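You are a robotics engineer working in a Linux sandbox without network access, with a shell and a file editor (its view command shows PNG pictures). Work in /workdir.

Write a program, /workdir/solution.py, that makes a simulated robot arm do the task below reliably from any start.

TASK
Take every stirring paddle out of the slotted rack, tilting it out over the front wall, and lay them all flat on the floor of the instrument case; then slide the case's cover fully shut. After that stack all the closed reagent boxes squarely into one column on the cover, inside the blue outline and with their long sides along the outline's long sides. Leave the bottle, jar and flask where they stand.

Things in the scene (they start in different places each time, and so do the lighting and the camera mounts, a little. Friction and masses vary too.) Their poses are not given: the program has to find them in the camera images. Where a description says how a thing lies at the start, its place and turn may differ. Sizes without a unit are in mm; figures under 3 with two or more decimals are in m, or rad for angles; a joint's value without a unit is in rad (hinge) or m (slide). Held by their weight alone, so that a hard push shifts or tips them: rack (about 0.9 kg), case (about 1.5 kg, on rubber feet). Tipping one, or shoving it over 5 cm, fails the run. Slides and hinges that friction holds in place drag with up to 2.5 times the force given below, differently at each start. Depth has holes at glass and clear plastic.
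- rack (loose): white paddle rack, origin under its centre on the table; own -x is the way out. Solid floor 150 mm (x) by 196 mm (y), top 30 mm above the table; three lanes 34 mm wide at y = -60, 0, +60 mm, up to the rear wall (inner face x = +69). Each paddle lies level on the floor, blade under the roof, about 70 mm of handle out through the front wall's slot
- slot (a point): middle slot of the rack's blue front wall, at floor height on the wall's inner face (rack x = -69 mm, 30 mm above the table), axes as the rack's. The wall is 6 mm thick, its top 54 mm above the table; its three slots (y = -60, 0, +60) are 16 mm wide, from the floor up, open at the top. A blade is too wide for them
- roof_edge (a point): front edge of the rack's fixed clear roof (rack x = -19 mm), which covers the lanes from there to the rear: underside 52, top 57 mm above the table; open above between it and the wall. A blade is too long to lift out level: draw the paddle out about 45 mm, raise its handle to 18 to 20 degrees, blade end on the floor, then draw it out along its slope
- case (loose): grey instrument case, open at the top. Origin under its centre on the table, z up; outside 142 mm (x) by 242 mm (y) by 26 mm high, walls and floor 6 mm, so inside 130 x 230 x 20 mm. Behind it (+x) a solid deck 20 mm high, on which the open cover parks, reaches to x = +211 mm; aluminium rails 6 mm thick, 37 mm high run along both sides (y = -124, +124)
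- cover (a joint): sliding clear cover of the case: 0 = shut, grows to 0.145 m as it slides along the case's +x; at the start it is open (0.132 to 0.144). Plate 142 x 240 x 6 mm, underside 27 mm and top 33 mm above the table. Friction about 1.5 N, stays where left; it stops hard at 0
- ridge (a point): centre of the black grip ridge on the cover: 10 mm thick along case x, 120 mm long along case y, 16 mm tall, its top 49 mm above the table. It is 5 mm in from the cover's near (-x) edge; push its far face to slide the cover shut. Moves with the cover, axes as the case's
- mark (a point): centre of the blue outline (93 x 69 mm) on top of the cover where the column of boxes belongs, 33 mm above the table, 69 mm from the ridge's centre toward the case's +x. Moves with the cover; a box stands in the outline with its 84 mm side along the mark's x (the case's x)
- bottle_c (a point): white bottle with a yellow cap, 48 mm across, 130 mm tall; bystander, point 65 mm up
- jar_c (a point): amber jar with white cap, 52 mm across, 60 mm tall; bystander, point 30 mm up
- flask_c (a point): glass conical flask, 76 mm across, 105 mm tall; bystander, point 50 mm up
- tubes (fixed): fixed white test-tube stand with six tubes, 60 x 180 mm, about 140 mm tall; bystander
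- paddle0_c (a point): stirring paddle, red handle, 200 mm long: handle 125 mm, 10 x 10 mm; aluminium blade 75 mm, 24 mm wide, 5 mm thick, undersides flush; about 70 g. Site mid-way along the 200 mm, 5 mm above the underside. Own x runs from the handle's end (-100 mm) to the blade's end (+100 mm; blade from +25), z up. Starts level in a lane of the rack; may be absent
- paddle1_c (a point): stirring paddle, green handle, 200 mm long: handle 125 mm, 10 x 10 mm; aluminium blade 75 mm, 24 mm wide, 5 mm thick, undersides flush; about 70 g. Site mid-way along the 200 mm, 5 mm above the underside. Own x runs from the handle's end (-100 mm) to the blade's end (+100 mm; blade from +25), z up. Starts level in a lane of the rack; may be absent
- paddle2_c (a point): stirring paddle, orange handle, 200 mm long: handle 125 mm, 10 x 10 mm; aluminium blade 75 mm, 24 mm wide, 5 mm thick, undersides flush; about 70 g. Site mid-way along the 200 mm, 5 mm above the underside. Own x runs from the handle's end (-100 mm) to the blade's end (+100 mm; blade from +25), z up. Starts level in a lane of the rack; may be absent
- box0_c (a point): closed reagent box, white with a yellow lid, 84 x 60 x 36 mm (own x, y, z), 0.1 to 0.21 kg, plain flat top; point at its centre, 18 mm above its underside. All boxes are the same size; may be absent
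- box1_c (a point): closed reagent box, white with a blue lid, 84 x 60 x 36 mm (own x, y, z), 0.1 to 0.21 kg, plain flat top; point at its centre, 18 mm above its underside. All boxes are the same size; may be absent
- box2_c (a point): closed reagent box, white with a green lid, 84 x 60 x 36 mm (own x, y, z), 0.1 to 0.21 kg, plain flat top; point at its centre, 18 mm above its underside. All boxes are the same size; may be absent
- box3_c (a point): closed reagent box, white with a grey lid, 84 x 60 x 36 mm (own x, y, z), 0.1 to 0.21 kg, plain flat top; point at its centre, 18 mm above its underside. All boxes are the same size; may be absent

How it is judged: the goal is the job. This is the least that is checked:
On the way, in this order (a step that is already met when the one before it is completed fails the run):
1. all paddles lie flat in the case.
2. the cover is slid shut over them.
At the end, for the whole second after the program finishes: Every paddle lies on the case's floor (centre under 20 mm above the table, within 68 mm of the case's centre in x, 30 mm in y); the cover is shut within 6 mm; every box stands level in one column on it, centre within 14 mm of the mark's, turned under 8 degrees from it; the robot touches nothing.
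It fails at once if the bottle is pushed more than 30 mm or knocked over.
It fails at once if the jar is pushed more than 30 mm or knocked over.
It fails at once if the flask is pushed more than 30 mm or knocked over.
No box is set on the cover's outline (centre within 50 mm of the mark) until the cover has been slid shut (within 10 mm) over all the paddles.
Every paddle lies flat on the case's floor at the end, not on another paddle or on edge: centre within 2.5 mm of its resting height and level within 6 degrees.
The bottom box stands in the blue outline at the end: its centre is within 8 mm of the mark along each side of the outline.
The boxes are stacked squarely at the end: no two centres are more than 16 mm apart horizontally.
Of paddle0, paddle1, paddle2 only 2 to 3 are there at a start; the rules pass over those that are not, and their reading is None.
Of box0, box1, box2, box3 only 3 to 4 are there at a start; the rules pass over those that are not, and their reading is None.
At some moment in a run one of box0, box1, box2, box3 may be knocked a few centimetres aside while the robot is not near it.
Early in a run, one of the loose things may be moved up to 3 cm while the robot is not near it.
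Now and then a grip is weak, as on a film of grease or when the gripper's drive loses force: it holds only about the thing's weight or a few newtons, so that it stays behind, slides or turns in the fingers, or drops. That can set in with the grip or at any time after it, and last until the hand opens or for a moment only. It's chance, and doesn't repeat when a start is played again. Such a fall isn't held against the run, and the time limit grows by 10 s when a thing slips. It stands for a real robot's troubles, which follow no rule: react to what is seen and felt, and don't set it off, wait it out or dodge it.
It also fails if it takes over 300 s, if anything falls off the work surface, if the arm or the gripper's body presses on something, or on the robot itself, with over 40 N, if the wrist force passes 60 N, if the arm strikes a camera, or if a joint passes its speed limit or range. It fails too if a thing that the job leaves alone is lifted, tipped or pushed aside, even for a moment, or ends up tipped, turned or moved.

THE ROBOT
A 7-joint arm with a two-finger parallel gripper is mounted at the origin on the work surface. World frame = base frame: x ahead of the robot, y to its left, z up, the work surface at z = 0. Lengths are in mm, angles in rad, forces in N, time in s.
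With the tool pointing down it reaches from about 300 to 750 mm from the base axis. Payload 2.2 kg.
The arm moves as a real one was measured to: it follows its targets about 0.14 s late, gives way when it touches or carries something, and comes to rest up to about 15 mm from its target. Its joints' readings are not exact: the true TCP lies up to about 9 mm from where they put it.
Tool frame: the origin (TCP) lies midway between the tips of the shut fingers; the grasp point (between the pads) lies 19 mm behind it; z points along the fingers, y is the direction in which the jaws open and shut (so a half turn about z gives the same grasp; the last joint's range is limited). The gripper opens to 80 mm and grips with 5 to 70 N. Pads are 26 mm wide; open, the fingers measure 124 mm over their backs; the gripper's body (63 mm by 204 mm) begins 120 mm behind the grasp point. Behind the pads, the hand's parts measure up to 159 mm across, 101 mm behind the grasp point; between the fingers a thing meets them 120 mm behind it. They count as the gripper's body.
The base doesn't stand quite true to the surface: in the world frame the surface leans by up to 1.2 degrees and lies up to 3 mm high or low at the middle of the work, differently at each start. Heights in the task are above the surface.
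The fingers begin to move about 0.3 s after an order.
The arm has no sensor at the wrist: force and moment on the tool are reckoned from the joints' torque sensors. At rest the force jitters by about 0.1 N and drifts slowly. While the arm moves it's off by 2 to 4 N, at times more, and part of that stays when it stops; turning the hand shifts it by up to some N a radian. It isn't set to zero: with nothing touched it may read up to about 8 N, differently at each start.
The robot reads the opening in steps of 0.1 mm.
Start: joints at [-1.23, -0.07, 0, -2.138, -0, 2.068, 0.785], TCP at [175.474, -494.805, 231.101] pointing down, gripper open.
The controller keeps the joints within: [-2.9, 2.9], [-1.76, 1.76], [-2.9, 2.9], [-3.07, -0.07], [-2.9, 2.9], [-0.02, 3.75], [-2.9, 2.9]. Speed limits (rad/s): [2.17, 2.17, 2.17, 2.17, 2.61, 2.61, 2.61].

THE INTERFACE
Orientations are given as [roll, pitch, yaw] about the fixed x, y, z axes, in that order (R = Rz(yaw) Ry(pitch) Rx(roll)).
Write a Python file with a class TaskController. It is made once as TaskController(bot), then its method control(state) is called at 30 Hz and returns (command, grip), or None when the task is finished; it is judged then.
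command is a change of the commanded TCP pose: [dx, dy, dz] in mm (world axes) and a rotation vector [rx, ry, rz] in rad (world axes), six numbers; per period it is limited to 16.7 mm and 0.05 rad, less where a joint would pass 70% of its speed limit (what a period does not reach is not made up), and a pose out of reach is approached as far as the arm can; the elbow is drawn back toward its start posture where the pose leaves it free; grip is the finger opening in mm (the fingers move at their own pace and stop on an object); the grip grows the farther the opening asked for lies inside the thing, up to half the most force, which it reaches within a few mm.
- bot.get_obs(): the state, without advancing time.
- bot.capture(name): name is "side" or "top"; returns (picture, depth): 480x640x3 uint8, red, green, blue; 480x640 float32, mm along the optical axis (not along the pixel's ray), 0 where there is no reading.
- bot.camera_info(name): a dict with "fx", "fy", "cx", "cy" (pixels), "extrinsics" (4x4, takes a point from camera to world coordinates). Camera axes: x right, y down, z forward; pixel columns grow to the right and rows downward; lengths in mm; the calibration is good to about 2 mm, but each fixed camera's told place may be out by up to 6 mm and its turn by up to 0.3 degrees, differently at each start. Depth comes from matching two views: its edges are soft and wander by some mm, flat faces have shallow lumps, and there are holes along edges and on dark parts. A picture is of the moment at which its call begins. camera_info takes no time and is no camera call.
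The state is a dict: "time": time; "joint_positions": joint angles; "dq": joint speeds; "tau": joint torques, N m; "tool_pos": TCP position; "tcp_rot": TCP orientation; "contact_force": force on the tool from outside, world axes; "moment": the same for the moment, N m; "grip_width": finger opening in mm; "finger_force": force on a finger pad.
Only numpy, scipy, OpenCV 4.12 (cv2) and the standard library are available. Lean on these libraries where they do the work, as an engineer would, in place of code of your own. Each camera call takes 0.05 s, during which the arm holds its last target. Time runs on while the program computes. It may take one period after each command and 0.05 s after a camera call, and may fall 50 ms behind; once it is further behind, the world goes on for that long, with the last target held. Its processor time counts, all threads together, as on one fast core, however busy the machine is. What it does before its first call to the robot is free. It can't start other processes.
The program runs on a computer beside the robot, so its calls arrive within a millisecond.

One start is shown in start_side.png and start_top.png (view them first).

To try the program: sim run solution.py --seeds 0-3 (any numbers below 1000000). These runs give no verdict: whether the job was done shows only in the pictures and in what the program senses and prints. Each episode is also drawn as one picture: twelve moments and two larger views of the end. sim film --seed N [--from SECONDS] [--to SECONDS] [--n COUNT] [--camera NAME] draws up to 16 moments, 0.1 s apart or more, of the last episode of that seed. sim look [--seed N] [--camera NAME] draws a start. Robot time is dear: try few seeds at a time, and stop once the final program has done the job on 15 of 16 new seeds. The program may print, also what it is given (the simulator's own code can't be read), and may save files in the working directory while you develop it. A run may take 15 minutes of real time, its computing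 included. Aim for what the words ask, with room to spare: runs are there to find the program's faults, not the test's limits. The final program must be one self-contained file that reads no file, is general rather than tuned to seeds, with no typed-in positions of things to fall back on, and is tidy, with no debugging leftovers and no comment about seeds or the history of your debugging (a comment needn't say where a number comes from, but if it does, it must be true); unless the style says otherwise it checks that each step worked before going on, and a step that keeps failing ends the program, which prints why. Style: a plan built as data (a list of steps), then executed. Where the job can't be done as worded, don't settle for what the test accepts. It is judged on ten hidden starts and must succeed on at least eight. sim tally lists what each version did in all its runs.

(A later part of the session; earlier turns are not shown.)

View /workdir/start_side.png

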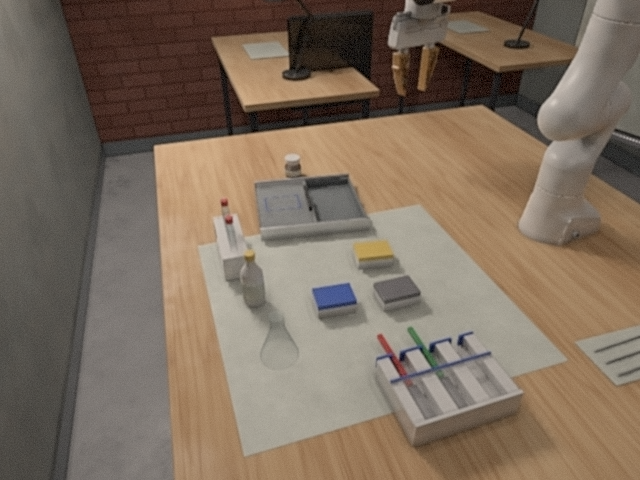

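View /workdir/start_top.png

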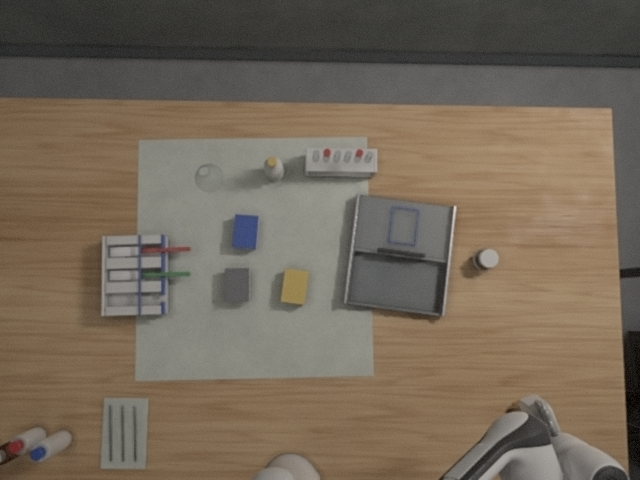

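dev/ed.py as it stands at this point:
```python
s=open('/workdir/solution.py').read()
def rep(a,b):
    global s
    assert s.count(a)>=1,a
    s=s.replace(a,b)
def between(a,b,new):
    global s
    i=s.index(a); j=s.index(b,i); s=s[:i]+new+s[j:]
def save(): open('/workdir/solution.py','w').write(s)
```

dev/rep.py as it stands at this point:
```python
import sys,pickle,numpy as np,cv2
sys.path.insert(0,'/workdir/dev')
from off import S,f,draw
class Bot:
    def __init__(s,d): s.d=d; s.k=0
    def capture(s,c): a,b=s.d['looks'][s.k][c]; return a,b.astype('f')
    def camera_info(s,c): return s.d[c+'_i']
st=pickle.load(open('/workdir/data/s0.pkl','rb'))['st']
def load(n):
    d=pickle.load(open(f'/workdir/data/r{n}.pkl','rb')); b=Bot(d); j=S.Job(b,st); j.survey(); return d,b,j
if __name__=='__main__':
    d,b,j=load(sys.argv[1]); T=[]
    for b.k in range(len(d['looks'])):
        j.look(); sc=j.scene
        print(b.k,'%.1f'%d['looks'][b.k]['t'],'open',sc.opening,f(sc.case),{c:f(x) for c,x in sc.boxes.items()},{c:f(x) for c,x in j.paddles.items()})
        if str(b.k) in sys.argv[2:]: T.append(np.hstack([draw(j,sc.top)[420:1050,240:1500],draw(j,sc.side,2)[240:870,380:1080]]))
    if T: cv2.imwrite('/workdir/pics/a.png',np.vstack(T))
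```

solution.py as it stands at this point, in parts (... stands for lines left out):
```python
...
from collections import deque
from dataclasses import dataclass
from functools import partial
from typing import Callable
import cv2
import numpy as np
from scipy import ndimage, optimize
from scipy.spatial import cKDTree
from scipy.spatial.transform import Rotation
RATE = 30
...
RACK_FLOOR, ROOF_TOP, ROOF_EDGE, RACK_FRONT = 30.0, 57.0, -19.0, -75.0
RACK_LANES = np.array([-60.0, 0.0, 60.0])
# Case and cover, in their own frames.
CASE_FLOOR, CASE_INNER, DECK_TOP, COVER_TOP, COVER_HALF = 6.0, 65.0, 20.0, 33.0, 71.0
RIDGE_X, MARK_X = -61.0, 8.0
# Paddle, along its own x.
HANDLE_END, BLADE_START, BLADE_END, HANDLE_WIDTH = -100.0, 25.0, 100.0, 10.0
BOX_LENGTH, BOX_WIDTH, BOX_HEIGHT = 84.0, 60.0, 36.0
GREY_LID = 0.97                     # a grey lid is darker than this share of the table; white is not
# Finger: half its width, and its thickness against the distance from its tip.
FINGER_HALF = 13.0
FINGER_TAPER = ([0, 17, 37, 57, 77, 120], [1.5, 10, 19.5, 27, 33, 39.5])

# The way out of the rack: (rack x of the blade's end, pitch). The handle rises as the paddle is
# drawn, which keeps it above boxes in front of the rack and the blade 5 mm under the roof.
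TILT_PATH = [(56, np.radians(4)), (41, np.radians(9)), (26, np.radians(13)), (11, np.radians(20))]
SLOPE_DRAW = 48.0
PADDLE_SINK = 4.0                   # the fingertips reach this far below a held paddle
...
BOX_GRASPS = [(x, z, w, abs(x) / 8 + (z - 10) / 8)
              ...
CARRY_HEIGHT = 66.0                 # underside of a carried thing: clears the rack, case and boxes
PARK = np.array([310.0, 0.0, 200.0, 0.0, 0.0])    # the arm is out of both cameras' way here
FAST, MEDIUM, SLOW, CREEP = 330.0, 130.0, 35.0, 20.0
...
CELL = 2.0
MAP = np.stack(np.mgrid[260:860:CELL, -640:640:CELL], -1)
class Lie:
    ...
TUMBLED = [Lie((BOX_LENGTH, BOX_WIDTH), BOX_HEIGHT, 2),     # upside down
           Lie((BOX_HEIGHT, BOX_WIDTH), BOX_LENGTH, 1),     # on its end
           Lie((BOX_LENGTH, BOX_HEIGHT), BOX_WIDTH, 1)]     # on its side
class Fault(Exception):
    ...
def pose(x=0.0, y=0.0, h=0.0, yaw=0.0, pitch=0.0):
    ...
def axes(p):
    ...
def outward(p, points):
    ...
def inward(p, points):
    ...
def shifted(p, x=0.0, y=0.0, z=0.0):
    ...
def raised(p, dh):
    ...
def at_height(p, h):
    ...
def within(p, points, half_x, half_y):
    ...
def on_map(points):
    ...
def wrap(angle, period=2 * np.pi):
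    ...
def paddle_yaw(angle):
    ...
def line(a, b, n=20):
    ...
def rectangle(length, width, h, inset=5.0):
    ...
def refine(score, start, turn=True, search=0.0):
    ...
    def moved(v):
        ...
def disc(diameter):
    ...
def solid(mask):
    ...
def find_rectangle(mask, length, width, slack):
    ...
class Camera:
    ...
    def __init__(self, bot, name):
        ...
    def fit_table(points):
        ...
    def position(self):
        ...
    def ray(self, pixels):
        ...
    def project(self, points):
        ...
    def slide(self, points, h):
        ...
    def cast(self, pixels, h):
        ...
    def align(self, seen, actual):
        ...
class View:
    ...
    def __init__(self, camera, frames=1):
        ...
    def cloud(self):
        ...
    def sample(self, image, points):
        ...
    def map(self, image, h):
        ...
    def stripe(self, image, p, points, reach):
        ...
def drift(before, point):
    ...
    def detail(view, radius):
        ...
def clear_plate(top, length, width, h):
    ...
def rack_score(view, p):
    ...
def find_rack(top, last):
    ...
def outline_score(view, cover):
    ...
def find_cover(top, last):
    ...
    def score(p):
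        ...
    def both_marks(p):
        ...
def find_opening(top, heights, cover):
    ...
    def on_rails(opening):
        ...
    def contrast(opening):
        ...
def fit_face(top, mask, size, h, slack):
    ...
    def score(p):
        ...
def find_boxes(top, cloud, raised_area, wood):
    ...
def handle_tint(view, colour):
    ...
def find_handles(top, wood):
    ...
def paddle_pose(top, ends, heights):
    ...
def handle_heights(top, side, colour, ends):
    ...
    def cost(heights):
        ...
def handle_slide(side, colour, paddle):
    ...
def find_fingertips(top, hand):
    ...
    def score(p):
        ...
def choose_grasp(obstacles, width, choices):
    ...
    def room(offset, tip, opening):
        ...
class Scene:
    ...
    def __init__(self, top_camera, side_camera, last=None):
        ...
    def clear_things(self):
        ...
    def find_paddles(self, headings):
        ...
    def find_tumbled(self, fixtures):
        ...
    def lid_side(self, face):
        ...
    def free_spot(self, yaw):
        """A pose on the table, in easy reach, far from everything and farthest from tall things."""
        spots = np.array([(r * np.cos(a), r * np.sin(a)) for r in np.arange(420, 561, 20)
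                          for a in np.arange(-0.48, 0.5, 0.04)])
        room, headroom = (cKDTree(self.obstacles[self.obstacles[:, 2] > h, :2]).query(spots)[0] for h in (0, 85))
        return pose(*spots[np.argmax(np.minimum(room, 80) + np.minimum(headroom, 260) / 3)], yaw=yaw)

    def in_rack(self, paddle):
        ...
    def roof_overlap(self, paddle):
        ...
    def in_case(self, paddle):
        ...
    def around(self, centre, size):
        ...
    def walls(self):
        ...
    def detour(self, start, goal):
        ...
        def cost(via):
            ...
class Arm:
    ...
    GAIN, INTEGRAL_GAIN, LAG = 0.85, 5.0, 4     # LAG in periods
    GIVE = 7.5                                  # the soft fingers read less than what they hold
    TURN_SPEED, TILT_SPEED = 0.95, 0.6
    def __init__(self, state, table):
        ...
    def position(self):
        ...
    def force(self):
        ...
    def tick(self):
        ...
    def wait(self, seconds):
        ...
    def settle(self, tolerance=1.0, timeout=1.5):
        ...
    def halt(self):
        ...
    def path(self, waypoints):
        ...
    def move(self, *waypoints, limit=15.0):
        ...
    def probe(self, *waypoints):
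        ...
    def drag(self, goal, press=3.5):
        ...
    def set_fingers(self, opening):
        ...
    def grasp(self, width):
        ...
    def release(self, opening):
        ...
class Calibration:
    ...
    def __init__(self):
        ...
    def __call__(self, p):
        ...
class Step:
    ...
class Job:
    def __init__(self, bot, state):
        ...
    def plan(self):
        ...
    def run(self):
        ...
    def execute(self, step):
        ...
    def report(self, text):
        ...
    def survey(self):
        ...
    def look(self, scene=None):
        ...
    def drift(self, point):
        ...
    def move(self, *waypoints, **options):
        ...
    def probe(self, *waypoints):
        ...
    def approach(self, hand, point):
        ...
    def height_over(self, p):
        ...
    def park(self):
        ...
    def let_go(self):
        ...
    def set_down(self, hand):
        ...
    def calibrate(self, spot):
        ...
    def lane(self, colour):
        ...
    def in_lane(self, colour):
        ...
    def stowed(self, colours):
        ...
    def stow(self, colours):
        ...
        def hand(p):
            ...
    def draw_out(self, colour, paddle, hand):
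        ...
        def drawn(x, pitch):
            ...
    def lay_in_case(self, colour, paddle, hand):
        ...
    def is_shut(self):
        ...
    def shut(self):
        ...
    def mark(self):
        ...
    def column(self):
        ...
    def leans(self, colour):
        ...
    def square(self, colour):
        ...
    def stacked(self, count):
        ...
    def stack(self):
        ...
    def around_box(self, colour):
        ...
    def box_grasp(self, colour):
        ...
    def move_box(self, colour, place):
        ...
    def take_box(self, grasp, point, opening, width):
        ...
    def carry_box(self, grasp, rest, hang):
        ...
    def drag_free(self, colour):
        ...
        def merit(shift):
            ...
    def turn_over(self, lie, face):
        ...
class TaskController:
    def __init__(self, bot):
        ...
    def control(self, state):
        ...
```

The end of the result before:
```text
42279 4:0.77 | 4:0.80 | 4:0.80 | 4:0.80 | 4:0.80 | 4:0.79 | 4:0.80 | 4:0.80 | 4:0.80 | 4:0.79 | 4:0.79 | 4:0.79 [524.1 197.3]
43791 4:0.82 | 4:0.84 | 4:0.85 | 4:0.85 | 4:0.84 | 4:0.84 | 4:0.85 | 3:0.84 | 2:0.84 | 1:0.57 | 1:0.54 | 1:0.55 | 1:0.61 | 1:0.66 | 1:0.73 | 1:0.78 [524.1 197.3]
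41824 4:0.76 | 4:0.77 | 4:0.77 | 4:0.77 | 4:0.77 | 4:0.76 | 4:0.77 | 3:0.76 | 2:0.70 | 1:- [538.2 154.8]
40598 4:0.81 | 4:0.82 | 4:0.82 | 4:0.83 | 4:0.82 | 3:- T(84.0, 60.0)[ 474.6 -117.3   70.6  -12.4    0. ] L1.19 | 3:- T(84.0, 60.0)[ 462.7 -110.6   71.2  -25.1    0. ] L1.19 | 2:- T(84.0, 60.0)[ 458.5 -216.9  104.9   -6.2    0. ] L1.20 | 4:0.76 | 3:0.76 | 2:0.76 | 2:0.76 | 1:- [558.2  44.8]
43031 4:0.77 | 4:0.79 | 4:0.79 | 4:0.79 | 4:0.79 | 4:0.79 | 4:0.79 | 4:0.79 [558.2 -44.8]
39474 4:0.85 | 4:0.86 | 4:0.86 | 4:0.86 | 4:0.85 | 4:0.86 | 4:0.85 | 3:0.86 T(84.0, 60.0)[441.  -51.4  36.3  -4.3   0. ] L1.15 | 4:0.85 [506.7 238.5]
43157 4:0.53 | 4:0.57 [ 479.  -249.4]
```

```bash
cd /workdir/dev; python3 - <<'E'
from ed import *
rep("GREY_LID = 0.97","GREY_LID = 0.98")
rep('''        spots = np.array([(r * np.cos(a), r * np.sin(a)) for r in np.arange(420, 561, 20)
                          for a in np.arange(-0.48, 0.5, 0.04)])
''','''        spots = np.array([(r * np.cos(a), r * np.sin(a), 0) for r in np.arange(420, 561, 20)
                          for a in np.arange(-0.48, 0.5, 0.04)])
        spots = spots[~within(shifted(self.case, 70), spots, 200, 190), :2]
''')
save()
E
cat inj.py > tB.py; cat >> tB.py <<'E'
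_KEEP=('calib','shut','stack')
def _at(y):
    return lambda a: inward(_J.mark,a.target[:3])[1]<y
_sv=Job.survey
_PRE=[]
def _sv2(j):
    global _INJ,_PRE
    _sv(j)
    if j.top.position[0]>450: _INJ=[_at(200),None,None,None,None,_at(185)]
    else: _PRE=[1,2]
Job.survey=_sv2
_st=Job.stack
def _st2(j):
    if _PRE:
        o=j.scene.obstacles
        if j.fixtures is None: j.fixtures=o[(o[:,2]>50)&~within(j.scene.cover,o,90,130)]
        if _PRE.pop(0)==1: yield from j.turn_over(Lie((84.,60.),36.,1),j.scene.boxes['grey'])
        else:
            l,f=j.scene.find_tumbled(j.fixtures); print('   is',l)
            yield from j.turn_over(Lie((60.,36.),84.,1),f-pose(yaw=np.pi/2))
    else: yield from _st(j)
Job.stack=_st2
_INJ=[]
E
cd /workdir; cat solution.py dev/hooks.py dev/tB.py > dev/dbg.py; sim run dev/dbg.py --seeds 4,6 | sed 's/rack \[[^]]*\]//;s/slopes.*//'
```

```text
seed 4: ran (213.75 s, 2.17 s of it while the program computed)
  peaks (forces smoothed over 0.04 s; joint_speed as a share of its limit): {'wrist_N': 8.91, 'joint_speed': 0.76}
  printed:
       look 0.4 open 142.0 case [ 488.7 -294.5   -6.2]  green:rack64/-0 orange:rack65/-0
       9.9 s  calibrate at the case: done
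       look 21.0 open 142.0 case [ 480.2 -278.9   -6. ]  green:rack64/-0 orange:rack65/-0
      21.0 s  calibrate at the rack: done
       look 33.9 open -0.5 case [ 479.6 -279.1   -5.8]  yellow:[644.  44.  36.] blue:[539. -49.  36.] green:[659. 153.  36.] grey:[428. 146.  36.] (None, 0, False) 
      33.9 s  shut the cover: done
       turn (84.0, 60.0) [427.6 145.8  36.   -7.6   0. ] -1 spot [533.1  86. ]
       set_down dh 0.8 exy [ 0.7 -0. ] w 57.9 ff 35.0
       set_down dh -7.7 exy [-0.7 -0.8] w 57.7 ff 35.1
       look 62.7 open -0.5 case [ 479.7 -279.1   -5.8]  yellow:[644.  44.  36.] blue:[539. -48.  36.] green:[659. 153.  36.] (None, 0, False) 
       is Lie(face=(36.0, 60.0), height=84.0, quarter_turns=1)
       turn (60.0, 36.0) [533.1  84.9  79.5   0.7   0. ] -1 spot [416.2 195.9]
       set_down dh -3.3 exy [0.5 0.8] w 33.9 ff 35.0
       set_down dh -2.6 exy [ 0.1 -0.6] w 34.3 ff 35.0
       look 91.5 open -0.5 case [ 479.7 -279.1   -5.8]  yellow:[644.  43.  36.] blue:[539. -48.  36.] green:[659. 153.  36.] (None, 0, False) 
       turn (84.0, 36.0) [416.  192.   56.6  89.5   0. ] -1 spot [529.2 107.3]
       set_down dh -2.8 exy [0.5 0.1] w 33.9 ff 35.0
       set_down dh -1.2 exy [-1.  -1.1] w 34.2 ff 35.0
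       look 120.7 open -0.5 case [ 479.6 -279.1   -5.8]  yellow:[644.  44.  36.] blue:[539. -48.  36.] green:[659. 153.  36.] (None, 0, False) 
       turn (36.0, 60.0) [526.5 104.3  78.9   1.    0. ] -1 spot [408.  212.4]
       set_down dh -6.0 exy [0.5 1. ] w 58.1 ff 35.0
       set_down dh -0.4 exy [ 0.3 -0.1] w 57.8 ff 35.0
       look 149.1 open -0.5 case [ 479.6 -279.1   -5.8]  yellow:[644.  44.  36.] blue:[539. -48.  36.] green:[659. 153.  36.] grey:[408. 209.  36.] (None, 0, False) 
       carry blue ((0, 10, 78.0), 8.0)
       set_down dh 0.1 exy [0.6 0.2] w 57.8 ff 35.0
       look 164.4 open -0.5 case [ 479.6 -279.1   -5.8]  yellow:[644.  43.  36.] blue:[-3.   1.3 34.4 -0. ] green:[659. 153.  36.] grey:[408. 209.  36.] ('blue', 1, np.False_) 
     164.4 s  stack box 1: done
       carry yellow ((0, 10, 78.0), 8.0)
       set_down dh -1.8 exy [0.5 0.2] w 57.9 ff 35.0
       look 178.9 open -0.5 case [ 479.6 -279.1   -5.9]  yellow:[ 1.2  1.8 71.   0.3] green:[659. 153.  36.] grey:[408. 209.  36.] ('yellow', 2, np.False_) 
     178.9 s  stack box 2: done
       carry green ((0, 10, 78.0), 8.0)
       set_down dh -0.7 exy [-0.2 -0.1] w 57.9 ff 35.0
       look 194.3 open -0.5 case [ 479.5 -279.1   -5.8]  green:[ -0.5   1.4 106.2   0.5] grey:[408. 209.  36.] ('green', 3, np.False_) 
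     194.3 s  stack box 3: done
       carry grey ((0, 10, 78.0), 8.0)
       set_down dh 1.7 exy [ 0.7 -0.6] w 57.8 ff 35.0
       look 212.1 open -0.5 case [ 479.7 -279.1   -5.9]  grey:[  0.    0.6 142.2  -1.6] ('grey', 4, np.False_) 
     212.1 s  stack box 4: done
     212.1 s  the job is done
    anchors {'case': (array([ 485.3, -250. ,   59.8]), array([ 4. , -4.6,  4.9])), 'rack': (array([535. , 360.2,  84. ]), array([ 8.1, -4.4,  5.5]))}
    weak at 57.1 (5.5 after grip) for 0.4 f 10.4 holding 60 h 45
    weak at 71.9 (2.1 after grip) for 0.0 f 13.1 holding 36 h 129
    q range [-1.2 -0.8 -0.3 -2.8 -0.7  1.6 -1.7] [ 1.   0.8  0.5 -1.2  1.3  2.7  2.9]
    id 43157
seed 6: ran (173.16 s, 1.94 s of it while the program computed)
  peaks (forces smoothed over 0.04 s; joint_speed as a share of its limit): {'wrist_N': 7.63, 'joint_speed': 0.76}
  printed:
       look 0.4 open 139.5 case [ 519.9 -242.    -3.1]  red:rack58/-0 orange:rack59/-0
       9.9 s  calibrate at the case: done
       look 20.9 open 139.5 case [ 520.1 -242.5   -2.9]  red:rack59/-0 orange:rack59/-0
      20.9 s  calibrate at the rack: done
       look 33.9 open -0.5 case [ 519.1 -242.8   -2.7]  yellow:[651. 188.  36.] blue:[628.   4.  36.] green:[479. 117.  36.] grey:[470.  -6.  36.] (None, 0, False) 
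      33.9 s  shut the cover: done
       carry grey ((0, 10, 78.0), 8.0)
       INJECT 40.7 [480.7 -41.1  80.7]
      41.9 s  stack box 1: it slipped out of the fingers
       look 44.9 open -0.5 case [ 519.  -242.6   -2.6]  yellow:[651. 188.  36.] blue:[628.   4.  36.] green:[479. 117.  36.] grey:[488. -37.  36.] (None, 0, False) 
       carry grey ((0, 10, 78.0), 8.0)
       set_down dh 0.3 exy [-0.3  0.3] w 58.1 ff 35.0
       look 58.8 open -1.0 case [ 519.5 -242.7   -2.8]  yellow:[651. 188.  36.] blue:[628.   4.  36.] green:[479. 117.  36.] (None, 0, False) 
       turn (84.0, 60.0) [ 525.6 -240.9   68.8   -2.5    0. ] 1 spot [500.  -0.]
       set_down dh -2.6 exy [ 1.2 -0.2] w 58.0 ff 35.0
       set_down dh -3.5 exy [-0.6  0. ] w 58.0 ff 35.0
       set_down dh -3.8 exy [0.2 0.4] w 58.0 ff 35.0
       look 97.5 open -1.0 case [ 519.5 -242.7   -2.7]  yellow:[650. 188.  36.] blue:[628.   4.  36.] green:[479. 117.  36.] grey:[503.   2.  36.] (None, 0, False) 
       carry grey ((0, 10, 78.0), 8.0)
       INJECT 106.7 [510.6 -57.6  80.6]
     107.8 s  stack box 1: it slipped out of the fingers
       look 110.8 open -0.5 case [ 519.  -242.6   -2.7]  yellow:[651. 188.  36.] blue:[628.   4.  36.] green:[479. 117.  36.] grey:[497. -55.  36.] (None, 0, False) 
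       carry grey ((0, 10, 78.0), 8.0)
       set_down dh 0.7 exy [-0.3  0.3] w 58.2 ff 34.9
       look 127.5 open -0.5 case [ 519.1 -242.7   -2.8]  yellow:[651. 188.  36.] blue:[628.   4.  36.] green:[479. 117.  36.] grey:[-1.1  1.5 36.4  0.8] ('grey', 1, np.False_) 
     127.5 s  stack box 1: done
       carry blue ((0, 10, 78.0), 8.0)
       set_down dh -0.4 exy [0.5 0.2] w 58.0 ff 35.0
       look 141.6 open -0.5 case [ 519.2 -242.7   -2.6]  yellow:[651. 188.  36.] blue:[ 0.5  1.8 72.5  1.7] green:[479. 117.  36.] ('blue', 2, np.False_) 
     141.6 s  stack box 2: done
       carry green ((0, 10, 78.0), 8.0)
       set_down dh 0.5 exy [0.4 0. ] w 58.1 ff 35.0
       look 156.2 open -1.0 case [ 519.5 -242.7   -2.8]  yellow:[651. 188.  36.] green:[ -1.9   2.1 108.5   1.3] ('green', 3, np.False_) 
     156.2 s  stack box 3: done
       carry yellow ((0, 10, 78.0), 8.0)
       set_down dh -0.6 exy [ 1.2 -0.1] w 58.0 ff 35.0
       look 171.5 open -0.5 case [ 519.  -242.7   -2.8]  yellow:[  0.6   2.7 145.6  -0.7] ('yellow', 4, np.False_) 
     171.5 s  stack box 4: done
     171.5 s  the job is done
    anchors {'case': (array([ 518.1, -201.4,   60.9]), array([ 0.4, -0.5,  3.9])), 'rack': (array([491.2, 377.4,  82.1]), array([ 8.8, -1.6,  6.6]))}
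    weak at 41.0 (1.5 after grip) for 0.8 f 0.0 holding 60 h 80
    weak at 107.0 (1.7 after grip) for 0.8 f 0.0 holding 60 h 80
    q range [-1.2 -0.9 -0.3 -2.9 -0.8  1.7 -1.7] [ 0.7  0.7  0.6 -1.4  0.8  2.6  2.4]
    id 47136
seed 4 drawn, picture: /workdir/pics/film_25_4.png
seed 6 drawn, picture: /workdir/pics/film_25_6.png
2 run
```

```bash
cd /workdir/dev; cat > v9.py <<'E'
import sys,glob; sys.path.insert(0,'/workdir/dev')
from rep import *
for n in [x[15:-4] for x in glob.glob('/workdir/data/r*.pkl')]:
    d,b,j=load(n); j.cover_pushed=True; out=[]
    S.GREY_LID=1.3
    for b.k in range(len(d['looks'])):
        j.look(); sc=j.scene
        if 'grey' in sc.boxes:
            p=sc.boxes['grey']; v=sc.side
            r=np.median(sc.top.sample(sc.top.light,S.outward(p,S.line((-30,-20,0),(30,20,0)))))/sc.wood[0]
            x,y,_=S.inward(p,v.camera.position)
            wall=S.line((-32,np.sign(y)*30,0),(32,np.sign(y)*30,0)) if abs(y)>abs(x) else S.line((np.sign(x)*42,-22,0),(np.sign(x)*42,22,0))
            L=[np.median(v.sample(v.light,S.outward(p,w))) for w in (wall*.5,wall-[0,0,4],wall-[0,0,18])]
            out.append('%.2f/%.2f/%.2f'%(r,L[0]/L[2],L[1]/L[2]))
    print(n,' '.join(out))
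E
python3 v9.py
```

```text
47136 0.72/0.79/0.68 0.66/0.74/0.67 0.63/0.78/0.68 0.94/1.24/1.11 0.76/1.06/0.76 0.62/0.77/0.65 0.85/1.01/0.66
42279 0.77/0.72/0.68 0.80/0.72/0.68 0.80/0.72/0.68 0.80/0.72/0.68 0.80/0.71/0.69 0.79/0.72/0.68 0.80/0.72/0.68 0.80/0.71/0.68 0.80/0.71/0.68 0.79/0.71/0.68 0.79/0.71/0.68 0.79/0.71/0.68
43791 0.82/0.86/0.67 0.84/0.86/0.67 0.85/0.86/0.67 0.85/0.86/0.67 0.84/0.86/0.67 0.84/0.87/0.67 0.85/0.86/0.67 0.84/0.86/0.67 0.84/0.86/0.66 0.57/0.69/0.67 0.54/0.67/0.66 0.55/0.65/0.68 0.61/0.67/0.66 0.66/0.68/0.68 0.73/0.70/0.64 0.78/0.71/0.66
41824 0.76/0.69/0.62 0.77/0.68/0.62 0.77/0.67/0.61 0.77/0.68/0.62 0.77/0.68/0.62 0.76/0.68/0.62 0.77/0.68/0.62 0.76/0.68/0.61 0.70/0.61/0.58
40598 0.81/0.71/0.69 0.82/0.70/0.69 0.82/0.70/0.69 0.83/0.76/0.65 0.82/0.77/0.64 0.76/0.80/0.74 0.76/1.42/1.12 0.76/0.67/0.66 0.76/0.68/0.66
43031 0.77/0.67/0.66 0.79/0.67/0.66 0.79/0.66/0.66 0.79/0.66/0.66 0.79/0.67/0.66 0.79/0.66/0.67 0.79/0.67/0.66 0.79/0.66/0.66
39474 0.85/0.77/0.65 0.86/0.76/0.64 0.86/0.77/0.64 0.86/0.77/0.64 0.85/0.76/0.65 0.86/0.77/0.64 0.85/0.77/0.64 0.86/0.76/0.64 0.85/0.77/0.64
43157 0.53/0.74/0.65 0.58/0.79/0.66 0.63/0.90/0.67 0.66/0.83/0.70 0.57/0.82/0.67 0.58/0.83/0.66 0.57/0.82/0.67 0.85/0.93/0.60
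```

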